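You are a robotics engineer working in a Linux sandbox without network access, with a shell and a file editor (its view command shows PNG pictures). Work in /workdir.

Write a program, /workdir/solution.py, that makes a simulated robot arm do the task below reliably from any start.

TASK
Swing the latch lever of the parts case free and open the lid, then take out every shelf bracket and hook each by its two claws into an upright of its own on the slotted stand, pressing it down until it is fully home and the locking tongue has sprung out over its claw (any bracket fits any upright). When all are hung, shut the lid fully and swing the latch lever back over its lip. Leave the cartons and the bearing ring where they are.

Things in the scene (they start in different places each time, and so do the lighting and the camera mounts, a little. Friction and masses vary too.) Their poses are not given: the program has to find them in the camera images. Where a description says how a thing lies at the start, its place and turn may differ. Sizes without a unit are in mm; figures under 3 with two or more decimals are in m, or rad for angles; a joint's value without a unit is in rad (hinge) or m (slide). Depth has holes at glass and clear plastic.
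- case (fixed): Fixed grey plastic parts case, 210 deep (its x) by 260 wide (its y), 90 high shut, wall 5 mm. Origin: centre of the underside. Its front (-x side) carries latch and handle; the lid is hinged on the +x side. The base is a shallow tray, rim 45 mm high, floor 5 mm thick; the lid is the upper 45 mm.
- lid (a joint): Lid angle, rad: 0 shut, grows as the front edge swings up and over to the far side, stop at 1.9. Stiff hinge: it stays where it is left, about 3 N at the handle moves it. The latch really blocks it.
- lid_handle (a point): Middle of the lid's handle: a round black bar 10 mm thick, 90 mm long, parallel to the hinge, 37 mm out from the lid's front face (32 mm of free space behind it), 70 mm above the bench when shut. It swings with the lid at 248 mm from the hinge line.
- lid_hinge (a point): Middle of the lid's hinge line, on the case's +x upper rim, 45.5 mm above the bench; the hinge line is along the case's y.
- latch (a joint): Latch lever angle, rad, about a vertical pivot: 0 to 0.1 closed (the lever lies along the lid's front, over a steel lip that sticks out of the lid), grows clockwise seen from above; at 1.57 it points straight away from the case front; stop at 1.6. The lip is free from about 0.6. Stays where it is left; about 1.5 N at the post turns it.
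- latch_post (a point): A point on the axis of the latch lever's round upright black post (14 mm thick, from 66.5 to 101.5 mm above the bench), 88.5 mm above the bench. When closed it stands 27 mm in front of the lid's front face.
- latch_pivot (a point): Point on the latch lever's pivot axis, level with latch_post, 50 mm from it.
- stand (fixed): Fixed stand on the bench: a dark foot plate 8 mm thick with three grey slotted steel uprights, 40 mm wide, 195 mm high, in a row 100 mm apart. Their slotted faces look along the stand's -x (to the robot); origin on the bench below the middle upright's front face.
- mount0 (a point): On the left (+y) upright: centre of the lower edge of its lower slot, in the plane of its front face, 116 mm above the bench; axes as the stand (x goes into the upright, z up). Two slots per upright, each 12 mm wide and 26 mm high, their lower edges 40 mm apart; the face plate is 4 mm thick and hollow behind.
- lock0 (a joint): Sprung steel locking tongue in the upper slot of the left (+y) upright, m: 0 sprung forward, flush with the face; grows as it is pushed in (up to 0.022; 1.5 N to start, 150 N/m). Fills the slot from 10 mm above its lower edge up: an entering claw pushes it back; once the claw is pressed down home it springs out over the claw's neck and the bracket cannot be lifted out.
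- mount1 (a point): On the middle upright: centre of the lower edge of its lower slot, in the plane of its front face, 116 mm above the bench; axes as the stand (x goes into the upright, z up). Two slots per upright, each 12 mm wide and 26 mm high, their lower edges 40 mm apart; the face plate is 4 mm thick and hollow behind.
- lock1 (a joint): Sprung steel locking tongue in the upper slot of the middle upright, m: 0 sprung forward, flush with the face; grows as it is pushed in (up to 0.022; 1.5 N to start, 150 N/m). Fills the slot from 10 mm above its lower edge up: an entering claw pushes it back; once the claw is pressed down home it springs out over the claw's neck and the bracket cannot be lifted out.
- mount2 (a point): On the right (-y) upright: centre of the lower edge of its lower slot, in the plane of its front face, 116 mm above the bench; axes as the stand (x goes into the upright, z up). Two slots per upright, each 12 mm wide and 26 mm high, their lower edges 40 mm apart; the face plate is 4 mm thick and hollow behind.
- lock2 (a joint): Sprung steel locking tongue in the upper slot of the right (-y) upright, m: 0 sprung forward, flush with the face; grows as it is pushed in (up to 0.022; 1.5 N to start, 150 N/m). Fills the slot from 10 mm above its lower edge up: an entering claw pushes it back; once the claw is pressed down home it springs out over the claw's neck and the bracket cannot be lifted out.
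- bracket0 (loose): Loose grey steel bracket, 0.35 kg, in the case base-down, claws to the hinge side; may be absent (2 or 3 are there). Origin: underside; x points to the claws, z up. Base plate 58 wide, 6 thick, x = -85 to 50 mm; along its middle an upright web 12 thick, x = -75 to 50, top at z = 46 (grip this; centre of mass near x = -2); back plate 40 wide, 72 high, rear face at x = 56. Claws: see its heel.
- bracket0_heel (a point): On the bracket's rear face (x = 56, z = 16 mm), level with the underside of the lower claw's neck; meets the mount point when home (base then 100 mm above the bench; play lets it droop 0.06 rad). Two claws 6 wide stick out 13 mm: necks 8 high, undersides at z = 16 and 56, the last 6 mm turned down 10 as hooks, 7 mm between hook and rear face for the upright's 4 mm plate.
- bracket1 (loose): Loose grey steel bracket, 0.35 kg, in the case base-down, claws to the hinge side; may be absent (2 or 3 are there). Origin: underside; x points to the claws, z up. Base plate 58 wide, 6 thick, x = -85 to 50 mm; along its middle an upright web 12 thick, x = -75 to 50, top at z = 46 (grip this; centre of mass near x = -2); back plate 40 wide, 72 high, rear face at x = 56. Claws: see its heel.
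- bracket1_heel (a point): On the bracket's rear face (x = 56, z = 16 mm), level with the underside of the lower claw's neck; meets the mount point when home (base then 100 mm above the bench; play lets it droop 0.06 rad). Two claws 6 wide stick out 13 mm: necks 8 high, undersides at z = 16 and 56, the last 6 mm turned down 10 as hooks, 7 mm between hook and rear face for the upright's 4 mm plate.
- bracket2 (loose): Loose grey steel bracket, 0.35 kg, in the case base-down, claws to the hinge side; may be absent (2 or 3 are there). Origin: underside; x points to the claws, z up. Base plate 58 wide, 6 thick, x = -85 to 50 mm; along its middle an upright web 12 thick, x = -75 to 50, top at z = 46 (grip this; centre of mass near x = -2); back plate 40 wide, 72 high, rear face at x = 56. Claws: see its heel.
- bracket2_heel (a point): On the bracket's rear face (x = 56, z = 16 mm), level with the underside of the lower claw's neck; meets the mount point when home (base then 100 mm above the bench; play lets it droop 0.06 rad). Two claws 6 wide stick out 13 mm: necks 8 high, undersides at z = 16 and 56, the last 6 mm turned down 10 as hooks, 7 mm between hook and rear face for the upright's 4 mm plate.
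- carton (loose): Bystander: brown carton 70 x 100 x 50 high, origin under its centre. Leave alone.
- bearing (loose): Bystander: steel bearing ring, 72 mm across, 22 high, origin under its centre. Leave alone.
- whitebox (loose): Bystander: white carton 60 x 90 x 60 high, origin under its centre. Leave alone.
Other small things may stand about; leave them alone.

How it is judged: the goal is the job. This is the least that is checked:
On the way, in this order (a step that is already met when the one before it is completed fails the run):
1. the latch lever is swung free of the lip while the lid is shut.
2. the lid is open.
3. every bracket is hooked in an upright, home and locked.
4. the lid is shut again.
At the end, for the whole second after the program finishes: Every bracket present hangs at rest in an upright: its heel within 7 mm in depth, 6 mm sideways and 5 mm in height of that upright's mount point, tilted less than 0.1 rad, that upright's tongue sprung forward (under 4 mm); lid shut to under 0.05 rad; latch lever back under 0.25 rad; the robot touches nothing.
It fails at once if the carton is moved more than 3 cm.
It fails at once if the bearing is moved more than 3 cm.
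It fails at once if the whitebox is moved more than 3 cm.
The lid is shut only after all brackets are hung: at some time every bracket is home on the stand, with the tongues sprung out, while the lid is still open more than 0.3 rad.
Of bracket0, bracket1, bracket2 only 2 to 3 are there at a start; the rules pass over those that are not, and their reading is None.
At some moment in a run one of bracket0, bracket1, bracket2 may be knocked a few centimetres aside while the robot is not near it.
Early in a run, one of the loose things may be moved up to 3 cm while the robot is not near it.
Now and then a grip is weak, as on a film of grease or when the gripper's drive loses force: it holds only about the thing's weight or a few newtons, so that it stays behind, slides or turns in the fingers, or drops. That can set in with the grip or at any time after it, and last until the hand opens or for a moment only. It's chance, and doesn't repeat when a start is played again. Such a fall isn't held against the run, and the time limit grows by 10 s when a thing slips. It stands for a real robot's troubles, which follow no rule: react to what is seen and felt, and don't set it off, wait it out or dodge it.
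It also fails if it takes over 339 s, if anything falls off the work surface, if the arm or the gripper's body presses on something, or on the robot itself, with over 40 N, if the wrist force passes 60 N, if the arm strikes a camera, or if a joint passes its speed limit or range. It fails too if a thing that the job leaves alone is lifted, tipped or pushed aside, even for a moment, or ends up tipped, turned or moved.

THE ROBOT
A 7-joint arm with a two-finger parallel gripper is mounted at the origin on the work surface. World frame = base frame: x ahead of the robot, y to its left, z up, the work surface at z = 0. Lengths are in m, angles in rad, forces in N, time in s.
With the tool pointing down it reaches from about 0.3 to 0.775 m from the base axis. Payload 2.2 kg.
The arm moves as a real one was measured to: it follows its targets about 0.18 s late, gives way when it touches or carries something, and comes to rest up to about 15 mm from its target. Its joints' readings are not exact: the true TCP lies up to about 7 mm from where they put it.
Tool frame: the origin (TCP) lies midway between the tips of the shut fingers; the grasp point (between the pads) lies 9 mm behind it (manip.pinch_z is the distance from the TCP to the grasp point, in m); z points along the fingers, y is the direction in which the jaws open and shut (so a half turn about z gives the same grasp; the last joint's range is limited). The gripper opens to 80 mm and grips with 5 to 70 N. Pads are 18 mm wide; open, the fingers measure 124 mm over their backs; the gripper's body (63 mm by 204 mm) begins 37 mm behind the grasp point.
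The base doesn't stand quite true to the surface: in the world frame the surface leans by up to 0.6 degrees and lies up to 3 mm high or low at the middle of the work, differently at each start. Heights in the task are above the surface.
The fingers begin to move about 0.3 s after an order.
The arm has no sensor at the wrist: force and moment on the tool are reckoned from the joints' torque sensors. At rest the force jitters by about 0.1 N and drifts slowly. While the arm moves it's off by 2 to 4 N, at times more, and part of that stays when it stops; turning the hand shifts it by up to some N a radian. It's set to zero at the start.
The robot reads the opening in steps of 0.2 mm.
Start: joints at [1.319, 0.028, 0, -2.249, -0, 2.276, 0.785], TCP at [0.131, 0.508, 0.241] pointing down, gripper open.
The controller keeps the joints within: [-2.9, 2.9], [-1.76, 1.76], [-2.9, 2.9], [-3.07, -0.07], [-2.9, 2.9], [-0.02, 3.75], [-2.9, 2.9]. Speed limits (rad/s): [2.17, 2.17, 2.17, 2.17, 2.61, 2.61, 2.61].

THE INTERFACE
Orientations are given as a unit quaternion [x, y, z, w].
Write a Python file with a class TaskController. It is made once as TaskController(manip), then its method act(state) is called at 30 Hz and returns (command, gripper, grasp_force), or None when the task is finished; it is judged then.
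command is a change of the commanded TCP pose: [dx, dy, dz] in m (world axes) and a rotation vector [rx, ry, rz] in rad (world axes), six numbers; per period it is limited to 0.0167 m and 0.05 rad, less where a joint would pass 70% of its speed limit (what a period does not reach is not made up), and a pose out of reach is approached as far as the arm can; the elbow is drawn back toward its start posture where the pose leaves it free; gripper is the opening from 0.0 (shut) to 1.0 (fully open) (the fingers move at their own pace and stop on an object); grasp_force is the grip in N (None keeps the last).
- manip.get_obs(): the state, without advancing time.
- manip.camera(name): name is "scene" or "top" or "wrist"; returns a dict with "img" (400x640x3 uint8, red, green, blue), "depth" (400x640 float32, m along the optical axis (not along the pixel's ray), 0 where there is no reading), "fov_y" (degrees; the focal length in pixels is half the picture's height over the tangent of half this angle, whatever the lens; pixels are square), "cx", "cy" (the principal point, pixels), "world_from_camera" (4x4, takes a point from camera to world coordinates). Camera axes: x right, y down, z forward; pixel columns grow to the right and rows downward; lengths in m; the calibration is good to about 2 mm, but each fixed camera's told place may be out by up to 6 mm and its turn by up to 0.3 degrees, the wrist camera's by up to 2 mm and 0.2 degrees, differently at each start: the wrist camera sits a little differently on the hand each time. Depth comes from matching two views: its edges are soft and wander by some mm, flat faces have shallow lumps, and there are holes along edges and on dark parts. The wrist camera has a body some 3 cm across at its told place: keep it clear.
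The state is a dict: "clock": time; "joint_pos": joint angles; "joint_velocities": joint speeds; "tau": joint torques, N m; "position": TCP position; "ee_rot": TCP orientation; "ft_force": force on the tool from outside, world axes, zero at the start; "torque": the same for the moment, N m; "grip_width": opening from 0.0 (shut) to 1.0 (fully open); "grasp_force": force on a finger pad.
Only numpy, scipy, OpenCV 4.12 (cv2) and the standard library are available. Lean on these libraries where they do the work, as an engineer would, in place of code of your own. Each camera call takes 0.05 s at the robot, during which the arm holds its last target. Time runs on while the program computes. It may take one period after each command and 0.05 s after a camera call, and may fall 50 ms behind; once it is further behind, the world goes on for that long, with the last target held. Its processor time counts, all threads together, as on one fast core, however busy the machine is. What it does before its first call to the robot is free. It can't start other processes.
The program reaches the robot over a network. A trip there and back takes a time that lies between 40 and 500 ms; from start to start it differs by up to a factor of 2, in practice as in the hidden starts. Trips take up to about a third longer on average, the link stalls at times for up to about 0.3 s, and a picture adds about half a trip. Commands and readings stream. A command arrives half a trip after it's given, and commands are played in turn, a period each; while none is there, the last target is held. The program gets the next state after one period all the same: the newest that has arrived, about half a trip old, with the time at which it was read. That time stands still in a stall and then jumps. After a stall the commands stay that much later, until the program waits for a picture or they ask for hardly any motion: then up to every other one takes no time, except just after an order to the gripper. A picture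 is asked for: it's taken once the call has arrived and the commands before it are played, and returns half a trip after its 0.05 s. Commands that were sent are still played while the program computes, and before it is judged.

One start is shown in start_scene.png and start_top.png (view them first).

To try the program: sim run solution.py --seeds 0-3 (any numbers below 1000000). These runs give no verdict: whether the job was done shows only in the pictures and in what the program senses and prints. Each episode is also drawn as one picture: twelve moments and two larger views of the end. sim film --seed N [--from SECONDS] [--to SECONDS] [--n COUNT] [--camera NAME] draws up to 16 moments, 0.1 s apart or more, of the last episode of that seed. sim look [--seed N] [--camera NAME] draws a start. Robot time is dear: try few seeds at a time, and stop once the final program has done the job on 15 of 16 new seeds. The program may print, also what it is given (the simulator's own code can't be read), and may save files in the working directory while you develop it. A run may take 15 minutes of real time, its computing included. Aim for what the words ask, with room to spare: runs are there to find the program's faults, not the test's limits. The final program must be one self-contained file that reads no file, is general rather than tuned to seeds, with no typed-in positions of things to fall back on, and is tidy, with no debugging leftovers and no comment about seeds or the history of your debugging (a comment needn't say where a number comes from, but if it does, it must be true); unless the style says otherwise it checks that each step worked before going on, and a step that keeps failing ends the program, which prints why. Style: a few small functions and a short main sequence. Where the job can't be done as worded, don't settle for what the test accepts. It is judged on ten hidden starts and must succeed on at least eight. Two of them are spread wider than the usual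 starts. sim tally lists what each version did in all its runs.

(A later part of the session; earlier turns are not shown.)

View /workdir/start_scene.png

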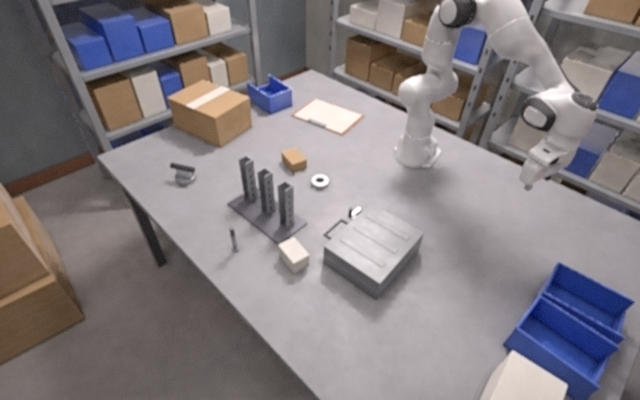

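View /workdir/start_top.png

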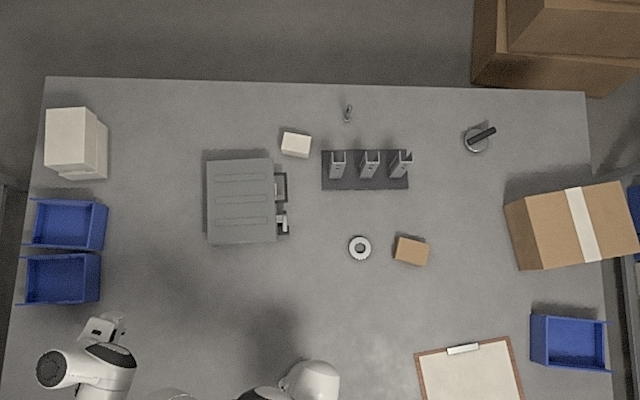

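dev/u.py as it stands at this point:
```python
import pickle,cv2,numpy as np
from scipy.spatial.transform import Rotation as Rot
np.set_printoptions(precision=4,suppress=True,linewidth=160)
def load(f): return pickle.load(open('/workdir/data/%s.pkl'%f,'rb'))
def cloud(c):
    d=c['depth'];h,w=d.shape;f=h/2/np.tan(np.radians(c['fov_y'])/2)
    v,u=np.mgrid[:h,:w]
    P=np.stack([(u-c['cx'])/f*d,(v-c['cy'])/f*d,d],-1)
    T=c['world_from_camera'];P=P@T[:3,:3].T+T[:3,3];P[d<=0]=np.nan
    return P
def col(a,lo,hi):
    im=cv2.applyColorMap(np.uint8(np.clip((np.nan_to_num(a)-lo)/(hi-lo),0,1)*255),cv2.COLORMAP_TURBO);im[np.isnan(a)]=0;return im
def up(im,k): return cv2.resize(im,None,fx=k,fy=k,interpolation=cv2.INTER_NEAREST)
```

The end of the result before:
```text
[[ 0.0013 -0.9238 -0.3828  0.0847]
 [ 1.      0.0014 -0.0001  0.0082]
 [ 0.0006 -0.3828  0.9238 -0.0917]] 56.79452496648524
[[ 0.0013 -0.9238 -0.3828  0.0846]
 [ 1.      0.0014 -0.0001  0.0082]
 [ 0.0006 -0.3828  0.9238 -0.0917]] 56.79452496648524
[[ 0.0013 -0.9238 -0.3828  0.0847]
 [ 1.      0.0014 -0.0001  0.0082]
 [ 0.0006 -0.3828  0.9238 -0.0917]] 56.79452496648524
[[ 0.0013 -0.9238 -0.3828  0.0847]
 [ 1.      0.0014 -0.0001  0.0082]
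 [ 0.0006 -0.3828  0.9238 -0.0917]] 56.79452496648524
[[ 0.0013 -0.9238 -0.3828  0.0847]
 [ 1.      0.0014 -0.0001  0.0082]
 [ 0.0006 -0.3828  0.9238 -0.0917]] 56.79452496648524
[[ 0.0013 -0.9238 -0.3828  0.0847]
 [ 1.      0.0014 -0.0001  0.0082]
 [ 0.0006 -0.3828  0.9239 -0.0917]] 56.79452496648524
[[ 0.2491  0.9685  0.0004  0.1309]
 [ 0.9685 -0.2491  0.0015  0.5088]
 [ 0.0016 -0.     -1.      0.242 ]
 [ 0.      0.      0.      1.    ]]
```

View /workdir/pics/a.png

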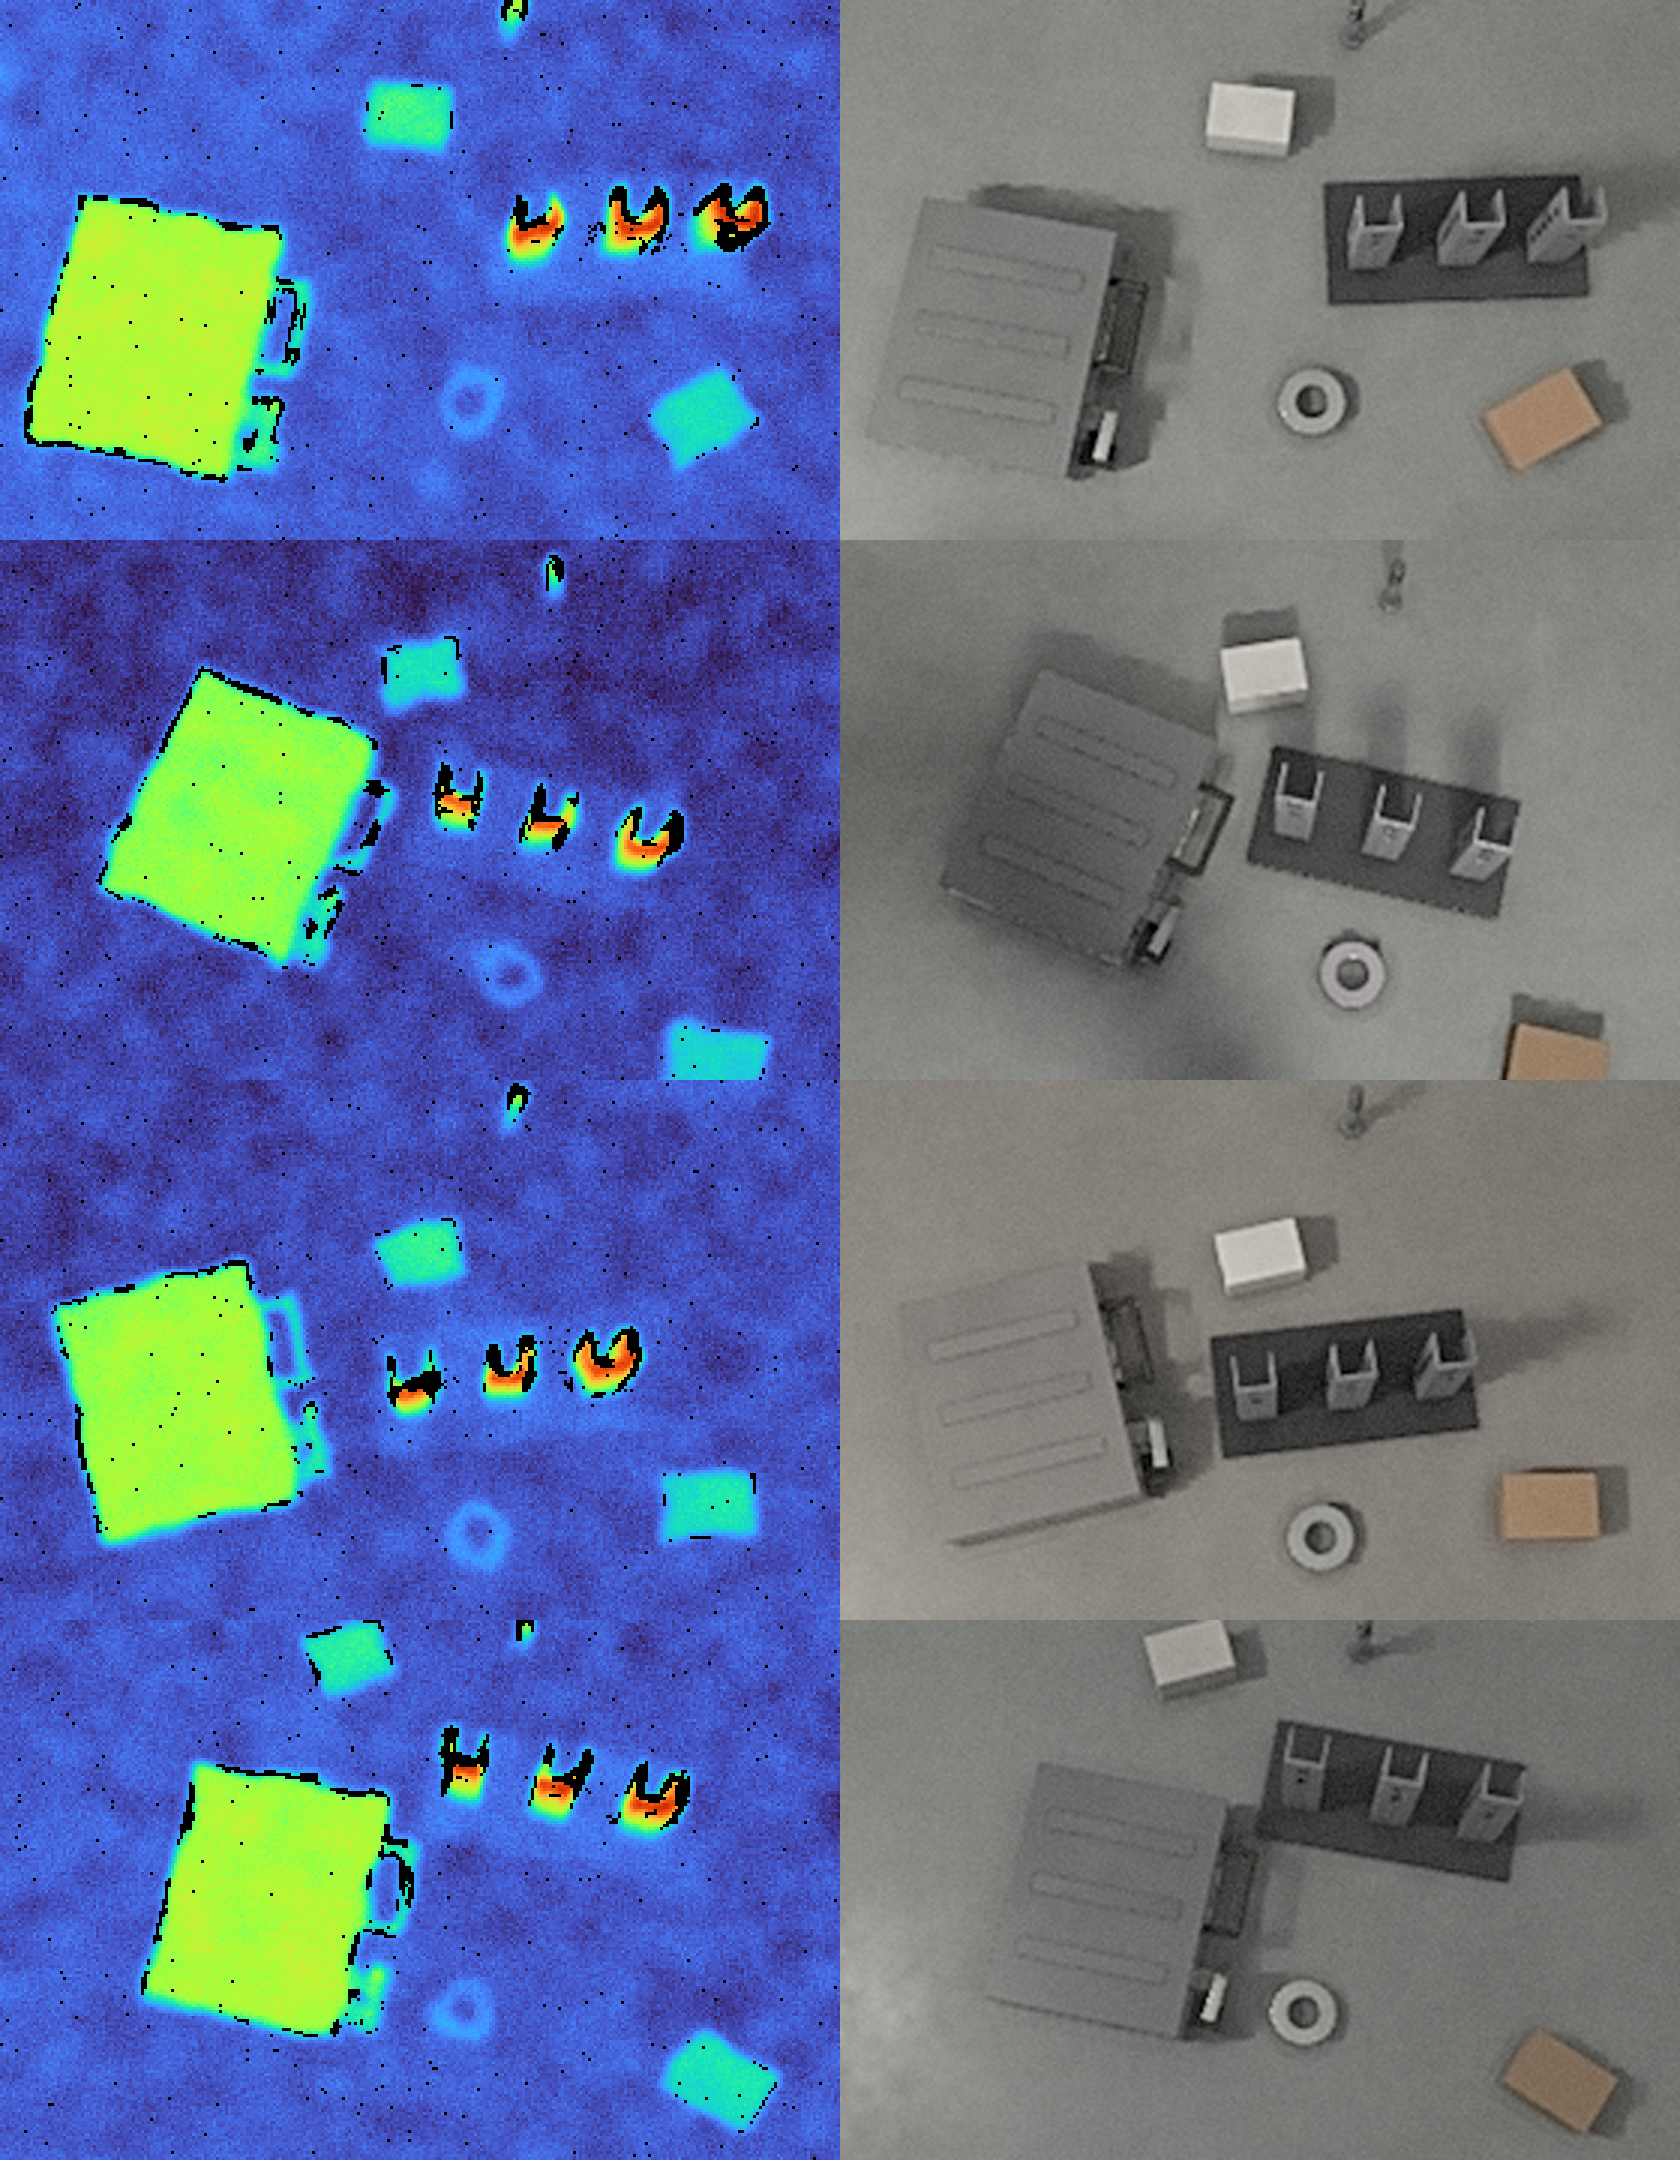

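```bash
cd /workdir/dev; cat > coarse.py <<'E'
from u import *
from scipy import ndimage
import itertools
def bench(P):
    p=P[::4,::4].reshape(-1,3);p=p[(np.abs(p[:,2])<.03)&(np.hypot(p[:,0],p[:,1])<.85)&(p[:,0]>.2)]
    A=np.c_[p[:,:2],np.ones(len(p))];k=np.ones(len(p),bool)
    for t in (.012,.008,.006):
        c=np.linalg.lstsq(A[k],p[k,2],rcond=None)[0];k=np.abs(A@c-p[:,2])<t
    return c
def coarse(c):
    P=cloud(c);b=bench(P);H=P[...,2]-P[...,:2]@b[:2]-b[2]
    m=cv2.morphologyEx(np.uint8(np.abs(H-.09)<.02),cv2.MORPH_CLOSE,np.ones((3,3)));m=cv2.morphologyEx(m,cv2.MORPH_OPEN,np.ones((9,9)))
    L,n=ndimage.label(m);best=[]
    for i in range(1,n+1):
        p=P[(L==i)&np.isfinite(H)][:,:2];(cx,cy),(w,h),a=cv2.minAreaRect(np.float32(p))
        a=np.radians(a)
        if w>h:w,h,a=h,w,a+np.pi/2
        best.append((abs(w-.21)+abs(h-.26),cx,cy,a%np.pi,w,h))
    case=min(best)
    L,n=ndimage.label(cv2.dilate(np.uint8((H>.12)&(H<.22)),np.ones((3,3))));cs=[]
    for i in range(1,n+1):
        p=P[(L==i)&(H>.12)][:,:2]
        if len(p)>15 and np.ptp(p,axis=0).max()<.09: cs.append(np.median(p,0))
    e,a,m_,c_=min(((np.linalg.norm(a+c-2*m)+abs(np.linalg.norm(a-c)-.2),a,m,c) for a,m,c in itertools.permutations(cs,3) if a[1]>c[1]),key=lambda t:t[0])
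    d=a-c_
    return b,case,((a+m_+c_)/3,np.arctan2(-d[0],d[1]),e),a
if __name__=='__main__':
  for i in range(16):
    b,case,st,a=coarse(load('start%d'%i)['top'])
    R=Rot.from_euler('z',case[3]).as_matrix()[:2,:2]
    print(i,b,np.array(case[1:]),st[0],'%.2f %.3f'%st[1:],'upright in case',(a-case[1:3])@R)
E
python3 coarse.py
```

```text
0 [0.0008 0.0073 0.0034] [0.5226 0.2785 1.3675 0.2218 0.2623] [ 0.6175 -0.2226] 0.08 0.016 upright in case [-0.3745 -0.1666]
1 [ 0.0047  0.0079 -0.0051] [0.5527 0.2861 1.4356 0.2151 0.2598] [ 0.5315 -0.1635] -0.16 0.029 upright in case [-0.3441 -0.0411]
2 [-0.0095  0.0047  0.002 ] [0.5529 0.222  1.4943 0.2178 0.2635] [ 0.6536 -0.1618] -0.07 0.024 upright in case [-0.2745 -0.1293]
3 [ 0.0086 -0.0009 -0.0046] [0.5856 0.1792 1.5764 0.2123 0.2673] [ 0.559  -0.2115] -0.12 0.013 upright in case [-0.2886  0.0174]
4 [-0.0072 -0.001  -0.001 ] [0.5716 0.2141 1.256  0.2191 0.2632] [ 0.5673 -0.1153] -0.16 0.010 upright in case [-0.2179 -0.0835]
5 [ 0.0003  0.0091 -0.0004] [0.5284 0.3314 1.6129 0.2208 0.2588] [ 0.6114 -0.2862] -0.20 0.014 upright in case [-0.5279 -0.0798]
6 [-0.0048 -0.0022  0.0107] [0.4915 0.3012 1.6204 0.2191 0.2619] [ 0.5441 -0.1734] -0.09 0.054 upright in case [-0.3668 -0.0394]
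7 [ 0.0071  0.0071 -0.0044] [0.5019 0.3562 1.6246 0.2168 0.2642] [ 0.5238 -0.1881] 0.12 0.013 upright in case [-0.4469  0.0142]
8 [-0.0021 -0.0001  0.0016] [0.4973 0.2586 1.6692 0.2141 0.2639] [ 0.6647 -0.1757] -0.06 0.011 upright in case [-0.3501 -0.1398]
9 [-0.0059 -0.0029  0.0026] [0.5517 0.2662 1.7857 0.217  0.2658] [ 0.55   -0.0855] 0.13 0.012 upright in case [-0.2392  0.068 ]
10 [-0.006   0.0081  0.0118] [0.5707 0.2163 1.4209 0.214  0.2632] [ 0.6019 -0.207 ] 0.12 0.002 upright in case [-0.3171 -0.0673]
11 [ 0.0011 -0.0044 -0.0053] [0.5541 0.2017 1.2603 0.2145 0.2616] [ 0.5079 -0.275 ] -0.14 0.009 upright in case [-0.3704 -0.0841]
12 [ 0.0108 -0.0014 -0.0027] [0.5348 0.3151 1.5595 0.2168 0.263 ] [ 0.611  -0.2814] -0.14 0.014 upright in case [-0.4987 -0.0938]
13 [0.0006 0.0029 0.0023] [0.5783 0.1743 1.3468 0.2135 0.2654] [ 0.6735 -0.1332] -0.21 0.023 upright in case [-0.184  -0.1601]
14 [ 0.004  -0.0052  0.0019] [0.4823 0.3382 1.7509 0.2183 0.2591] [ 0.5275 -0.1055] 0.07 0.039 upright in case [-0.3406  0.0238]
15 [0.0011 0.0095 0.0068] [0.5557 0.2429 1.4837 0.2144 0.26  ] [ 0.5367 -0.2049] -0.05 0.018 upright in case [-0.3519 -0.0154]
```

```bash
cd /workdir/dev; cat > probe.py <<'E'
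import numpy as np, pickle, time
from scipy.spatial.transform import Rotation as Rot
np.set_printoptions(precision=4,suppress=True,linewidth=160)
def tool(yaw,lean=0): return Rot.from_euler('ZYX',[yaw,-lean,np.pi])
class TaskController:
    def __init__(s, m):
        s.m=m; s.st=m.get_obs(); s.p=s.st['position'].copy(); s.r=Rot.from_quat(s.st['ee_rot']); s.g=1.; s.gen=s.main(); s.log=[]; s.pics={}
    def act(s, st):
        s.st=st; s.log.append((st,s.p.copy(),s.r.as_quat())); return next(s.gen,None)
    def step(s,p,r):
        c=np.r_[p-s.p,(r*s.r.inv()).as_rotvec()]; s.p=p; s.r=r; return c,s.g,20
    def wait(s,t):
        for i in range(int(t*30)): yield s.step(s.p,s.r)
    def move(s,p,r,v=.2):
        p0,r0=s.p,s.r; w=(r*r0.inv()).as_rotvec(); p=np.array(p); n=int(30*max(np.linalg.norm(p-p0)/v,np.linalg.norm(w)/.7,.4))
        for i in range(1,n+1):
            u=i/n;u=u*u*(3-2*u); yield s.step(p0+u*(p-p0),Rot.from_rotvec(u*w)*r0)
        yield from s.wait(1)
        print('err',s.st['position']-s.p,(Rot.from_quat(s.st['ee_rot'])*s.r.inv()).as_rotvec(),s.st['ft_force'],s.st['joint_pos'])
    def main(s):
        C=lambda x,y,z: np.array([.5226,.2785,0])+Rot.from_euler('z',1.3675).apply([x,y,z])
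        S=lambda x,y,z: np.array([.61,-.2226,0])+Rot.from_euler('z',.05).apply([x,y,z])
        s.g=1
        for n,p,r in [('c0',C(-.1,0,.32),tool(1.3675,.35)),('c1',C(-.2,-.04,.22),tool(1.3675,.55)),('c2',C(-.14,-.05,.15),tool(1.3675,0)),
            ('s0',S(-.16,0,.25),tool(.05,.8)),('s1',S(-.12,0,.18),tool(.05,.8)),('s2',S(-.09,0,.15),tool(.05,.4))]:
            yield from s.move(p,r); s.pics[n]=(s.m.camera('wrist'),s.st)
        s.g=0
        for ax in range(3):
            for d in (-1,1):
                yield from s.move(s.p+d*.02*np.eye(3)[ax],s.r,.01)
        s.pics['s3']=(s.m.camera('wrist'),s.st)
        pickle.dump((s.pics,s.log),open('/workdir/data/probe.pkl','wb'))
E
cd ..; sim run dev/probe.py --seeds 0; cd dev; python3 -c "
from u import *
pics,log=load('probe')
r=[np.hstack([c['img'][...,::-1],col(cloud(c)[...,2],-.01,.21)]) for c,st in pics.values()]
cv2.imwrite('../pics/a.png',np.vstack(r[:3]));cv2.imwrite('../pics/b.png',np.vstack(r[3:]))"
```

View /workdir/pics/a.png

View /workdir/pics/b.png

```text
seed 0: ran (34.87 s)
  peaks (forces smoothed over 0.04 s; joint_speed as a share of its limit): {'wrist_N': 1.95, 'joint_speed': 0.69}
  printed:
    err [-0.0036 -0.002  -0.0009] [-0.017  -0.0057 -0.0206] [-0.1185  0.108   1.6128] [ 0.7213 -0.1471 -0.4429 -2.2809  0.3029  2.2967 -0.4709]
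    err [-0.0014 -0.0006 -0.0035] [-0.02    0.0241 -0.0077] [-1.6981 -1.6604  3.8951] [ 0.3733  0.0615 -0.3612 -2.3244  0.7778  2.3249 -1.1179]
    err [-0.003  -0.     -0.0007] [ 0.0098 -0.0042  0.0069] [ 0.0557  0.683  -1.8028] [ 0.4377  0.2705 -0.2009 -2.2013  0.0996  2.4707 -0.4229]
    err [-0.0012  0.0009 -0.0073] [ 0.0025  0.0327 -0.0059] [ 3.213  -6.7051  4.7628] [-0.0945 -0.1543 -0.3496 -2.5744  1.512   2.8495 -1.1192]
    err [-0.0042  0.003  -0.0036] [ 0.0115  0.0263 -0.0003] [ 5.0159 -5.7698  5.0809] [-0.1998  0.1059 -0.2221 -2.4303  1.8672  2.7764 -1.4258]
    err [-0.0109  0.0033  0.0061] [ 0.0118 -0.0866  0.0136] [ 5.0198 -7.7372  2.9823] [-0.2257  0.2015 -0.1317 -2.3787  1.108   2.8944 -0.6703]
    err [ 0.0014 -0.0014  0.0015] [ 0.0212 -0.0873 -0.0094] [ 4.4714 -8.3725  1.5613] [-0.4468  0.1992  0.0793 -2.3963  1.0866  2.9285 -0.6585]
    err [-0.0111  0.0031  0.006 ] [ 0.0105 -0.0839  0.0131] [ 5.7696 -6.7871  3.1895] [-0.5233  0.1992  0.1664 -2.394   1.002   2.9422 -0.5991]
    err [-0.0125  0.0027  0.0078] [-0.0032 -0.0854  0.0082] [ 4.8047 -6.4726  2.0266] [-0.6131  0.2114  0.2174 -2.3779  0.9493  2.9437 -0.5888]
    err [-0.0034 -0.0002  0.0093] [ 0.0111 -0.0915  0.0169] [ 3.7815 -9.0761  2.1742] [-0.6342  0.2127  0.2726 -2.3779  0.9433  2.9513 -0.5603]
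    err [-0.0064  0.002   0.0092] [ 0.0168 -0.0781 -0.0058] [ 5.2774 -6.2506  2.7041] [-0.6919  0.2621  0.3424 -2.3779  0.9582  3.0014 -0.5639]
    err [-0.0024 -0.001   0.0014] [-0.0003 -0.0919  0.0047] [ 3.3528 -6.8197  4.2979] [-0.7058  0.2413  0.3534 -2.3779  0.9303  2.9998 -0.5505]
seed 0 drawn, picture: /workdir/pics/film_17_0.png
1 run
```

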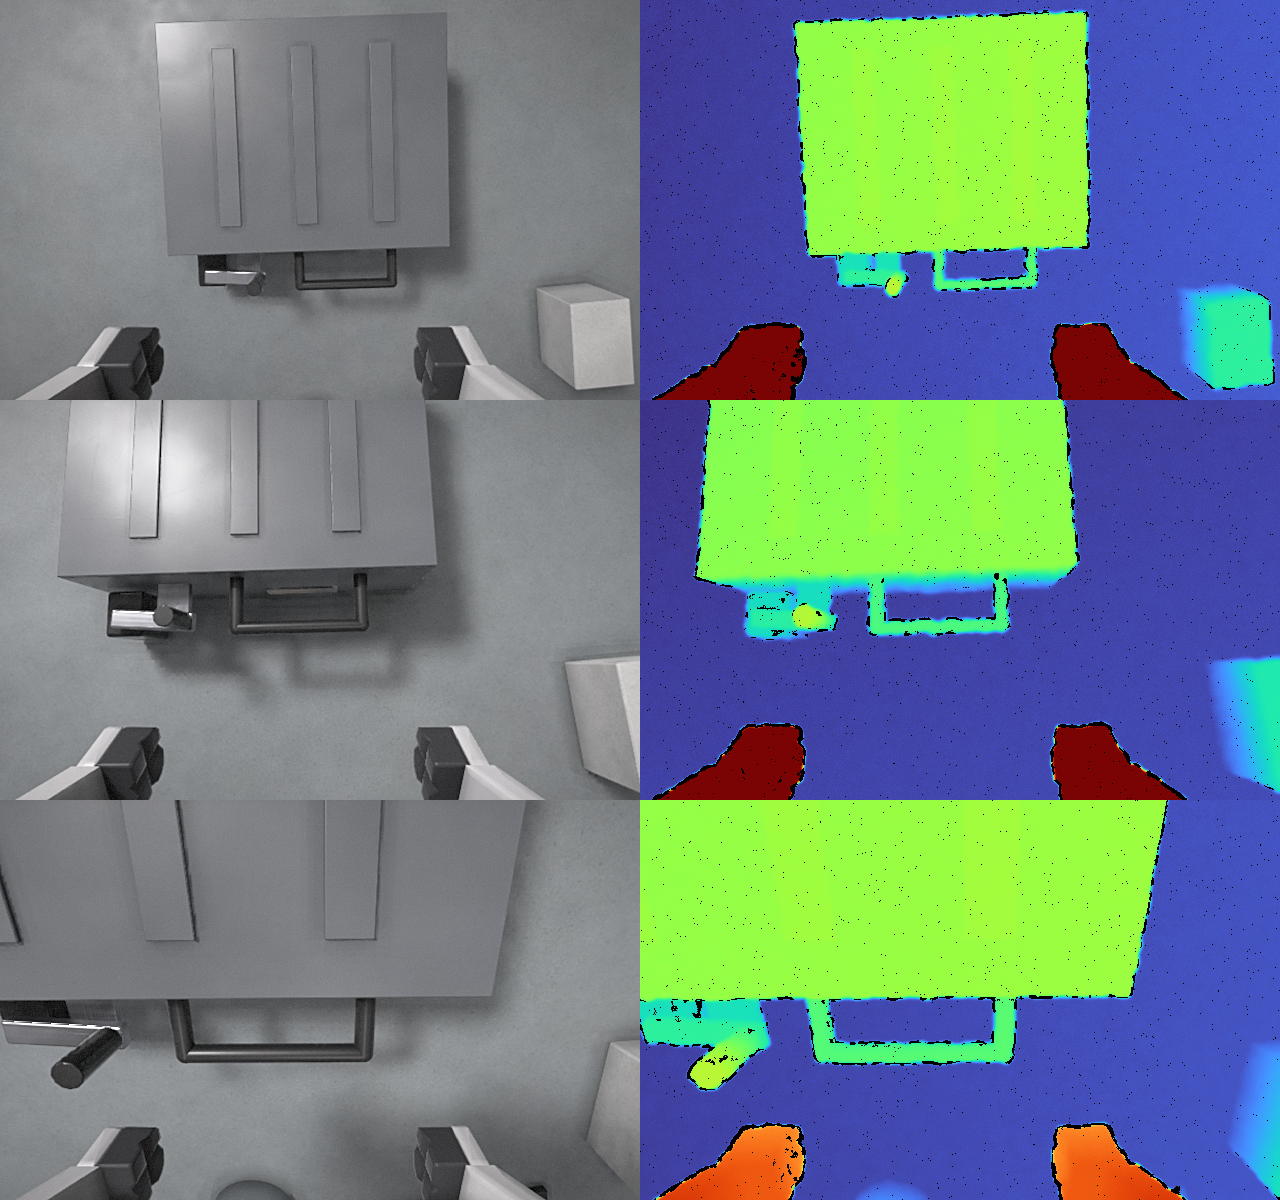

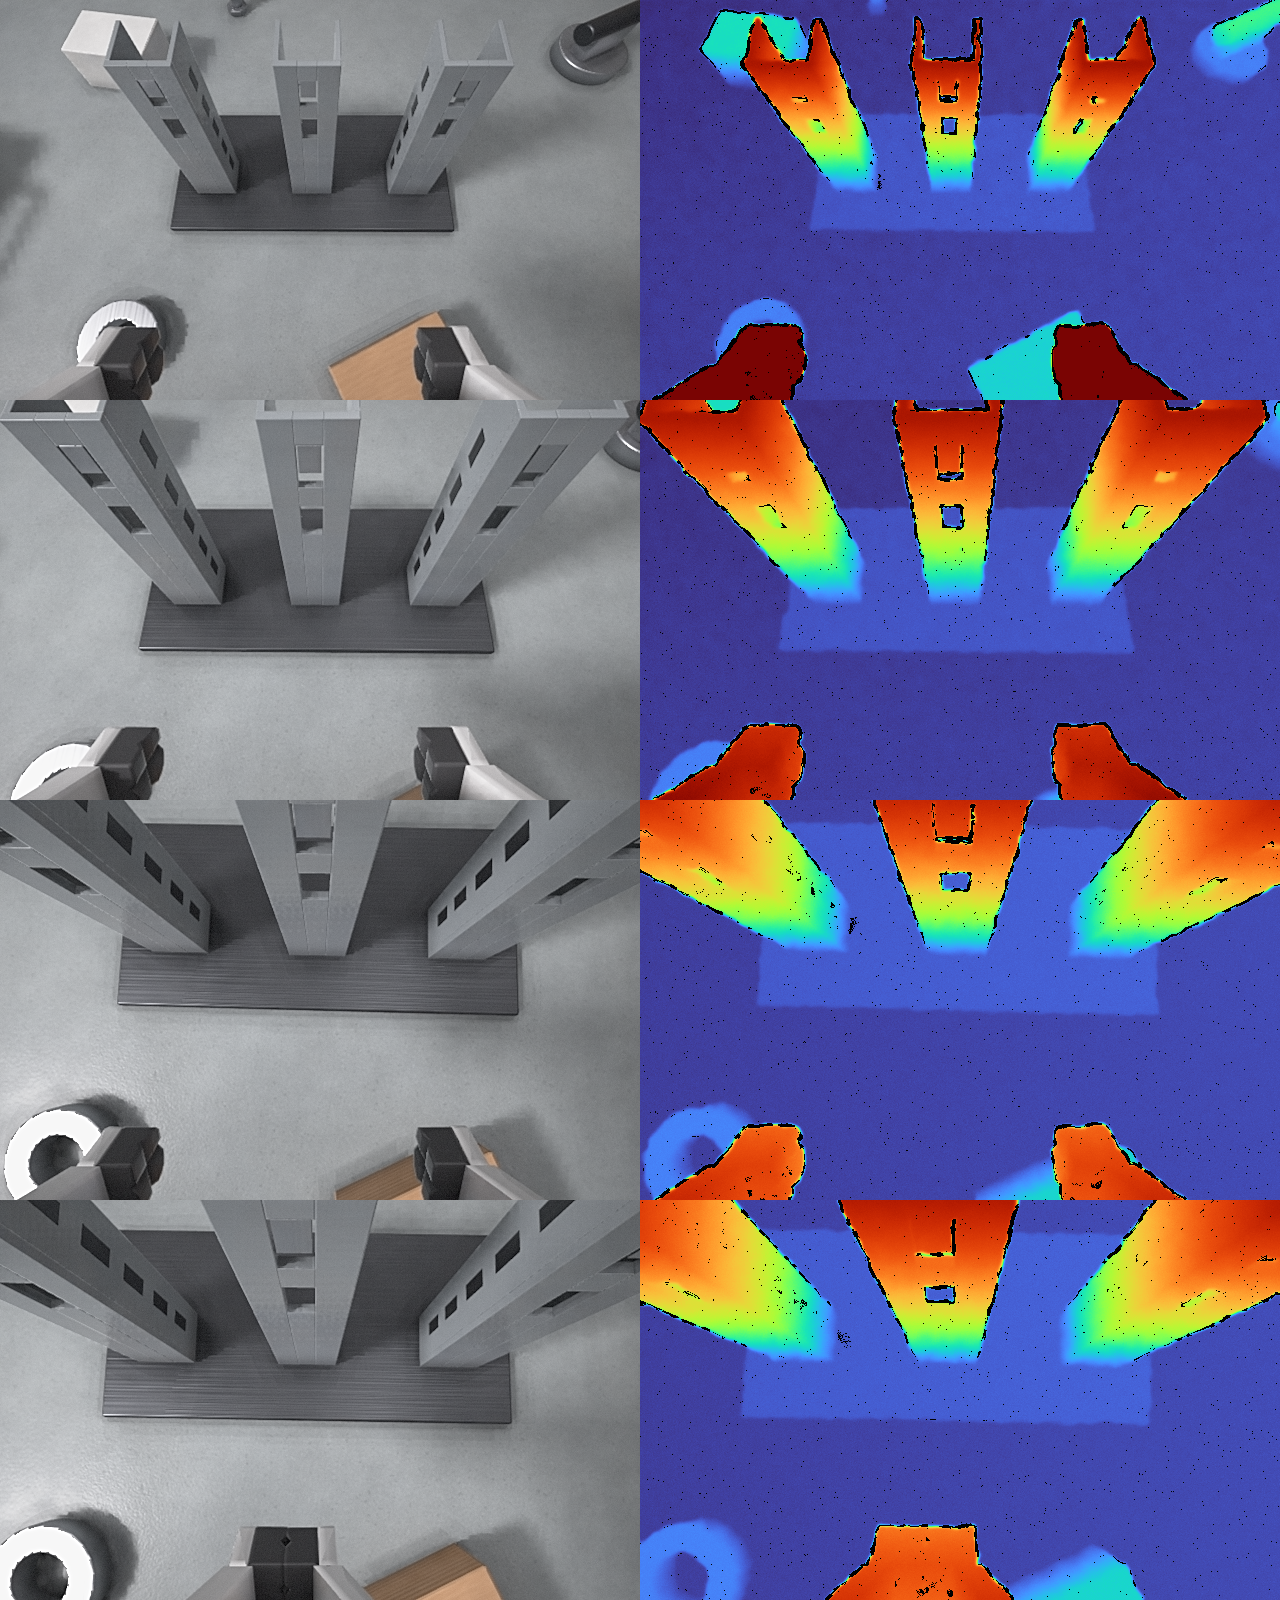

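```bash
cd /workdir/dev; cat > m1.py <<'E'
from u import *
pics,log=load('probe')
def pose(st):
    T=np.eye(4);T[:3,:3]=Rot.from_quat(st['ee_rot']).as_matrix();T[:3,3]=st['position'];return T
def loc(T,p): return (p-T[:3,3])@T[:3,:3]
def plot(p,ax,c,cen,sc,lo,hi,n=600):
    im=np.zeros((n,n,3),np.uint8)
    uv=np.int32((p[:,ax]-cen)*sc*[1,-1]+n/2);k=((uv>=0)&(uv<n-1)).all(1);o=np.argsort(p[k,c]);cc=col(p[k,c][o][:,None],lo,hi)[:,0];uv=uv[k][o]
    for a in(0,1):
      for b in (0,1): im[uv[:,1]+a,uv[:,0]+b]=cc
    for g in np.arange(-.4,.4,.01):
        x=int((g-cen[0])*sc+n/2);y=int(-(g-cen[1])*sc+n/2);w=(130,)*3 if abs(g/.05-round(g/.05))<.01 else (50,)*3
        cv2.line(im,(x,0),(x,n),w);cv2.line(im,(0,y),(n,y),w)
    return im
if __name__=='__main__':
  for n,(c,st) in pics.items():
    P=cloud(c).reshape(-1,3);p=P[np.abs(P[:,2])<.015];A=np.c_[p[:,:2]-[.5,0],np.ones(len(p))];k=np.ones(len(p),bool)
    for t in (.004,.003,.002,.002):b=np.linalg.lstsq(A[k],p[k,2],rcond=None)[0];k=np.abs(A@b-p[:,2])<t
    print(n,'bench',b,np.std((A@b-p[:,2])[k]))
  P=cloud(pics['c0'][0]).reshape(-1,3);p=P[np.abs(P[:,2]-.095)<.008]
  T=np.eye(4);T[:3,:3]=Rot.from_euler('z',1.3675).as_matrix();T[:2,3]=.5226,.2785
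  q=loc(T,p);q=q[q[:,0]>-.115];r=cv2.minAreaRect(np.float32(q[:,:2]));print(r)
  D=np.eye(4);D[:2,3]=r[0];D[:3,:3]=Rot.from_euler('z',(r[2]+45)%90-45,degrees=True).as_matrix();T=T@D
  ims=[]
  for n in('c0','c1','c2'):
    P=cloud(pics[n][0]).reshape(-1,3);P=P[P[:,2]<.12];ims.append(plot(loc(T,P),[0,1],2,[-.1,.05],2800,0.03,.11))
  S=np.eye(4);S[:3,:3]=Rot.from_euler('z',.05).as_matrix();S[:2,3]=.61,-.2226
  P=cloud(pics['s0'][0]).reshape(-1,3);P=P[P[:,2]<.22];ims.append(plot(loc(S,P),[0,1],2,[0,0],2000,0,.2))
  for n in ('s2','s3'):
    c,st=pics[n];P=loc(pose(st),cloud(c).reshape(-1,3));P=P[(P[:,2]<.01)&(P[:,0]<.03)];ims.append(plot(P,[1,2],0,[0,0],4500,-.015,.015))
  cv2.imwrite('../pics/a.png',np.vstack([np.hstack(ims[:3]),np.hstack(ims[3:])]))
  for i in range(16):
    d=load('start%d'%i);P=loc(pose(d['st']),cloud(d['wrist']).reshape(-1,3));P=P[(P[:,2]<.005)&(P[:,2]>-.015)&(P[:,0]<.03)&(P[:,0]>.003)]
    l,r=P[P[:,1]<0],P[P[:,1]>0];print(i,(l.mean(0)+r.mean(0))/2*1e3,(r.mean(0)-l.mean(0))*1e3)
  im=np.full((900,1600,3),255,np.uint8);L=log[-580:]
  for a in range(3):
    for y,cl in(([l[1][a] for l in L],(0,0,255)),([l[0]['position'][a] for l in L],(0,0,0))):
        cv2.polylines(im,[np.int32(np.c_[np.arange(len(L))*2.7,150+300*a-(np.array(y)-L[0][1][a]+.008)*6000])],False,cl)
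    f=np.array([l[0]['ft_force'][a] for l in L]);cv2.polylines(im,[np.int32(np.c_[np.arange(len(L))*2.7,150+300*a-(f-f.mean())*30])],False,(0,160,0))
  cv2.imwrite('../pics/b.png',im)
E
python3 m1.py
```

View /workdir/pics/a.png

View /workdir/pics/b.png

```text
c0 bench [ 0.0126 -0.0063  0.0085] 0.000800629446141385
c1 bench [ 0.0043 -0.012   0.0061] 0.0007364240744988181
c2 bench [ 0.0135 -0.0035  0.0072] 0.0006502139877909252
s0 bench [-0.0057 -0.0069  0.0025] 0.0007806343433496568
s1 bench [-0.0083 -0.0047  0.0025] 0.0007258174800149857
s2 bench [ 0.0033 -0.0089  0.0034] 0.0007147884748561094
s3 bench [ 0.0055 -0.0093  0.0033] 0.0007122816176099113
((-0.009412594139575958, -9.08970832824707e-07), (0.21382106840610504, 0.2650682032108307), 0.6899768114089966)
0 [ 7.7565  0.2283 -9.4822] [ 0.2886 91.494  -0.1315]
1 [ 7.4387 -0.3813 -9.3375] [ 0.2542 91.5733 -0.1832]
2 [ 7.803  -1.9448 -9.2037] [ 0.582  92.2765 -0.172 ]
3 [ 8.9984 -0.2202 -9.5459] [ 0.4896 91.135  -0.2582]
4 [ 8.2738 -0.6408 -8.6568] [ 0.3522 92.2513 -0.3995]
5 [ 9.3486 -0.1581 -8.6227] [-0.0688 91.8683  0.1028]
6 [ 8.3801 -0.1419 -9.5988] [ 0.2088 91.8402  0.0831]
7 [ 8.7606 -1.058  -9.4089] [ 0.5176 91.4871 -0.029 ]
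8 [ 7.8467 -1.423  -9.0789] [ 0.2624 92.5378 -0.1391]
9 [ 8.14    0.0204 -9.0934] [ 0.3274 92.0615 -0.1512]
10 [ 7.3271 -1.8603 -8.8647] [ 0.1547 92.4715  0.004 ]
11 [ 6.8795 -0.2987 -8.8063] [ 0.1325 92.7187  0.1179]
12 [ 9.1262 -0.6254 -9.5237] [ 0.3582 91.8517  0.0806]
13 [ 8.2953  0.1568 -9.3114] [ 0.3179 92.4338 -0.1776]
14 [ 7.7401 -0.1323 -9.3002] [ 0.4146 92.1732 -0.0318]
15 [ 8.7602 -2.2919 -9.438 ] [ 0.364  92.1586  0.0482]
```

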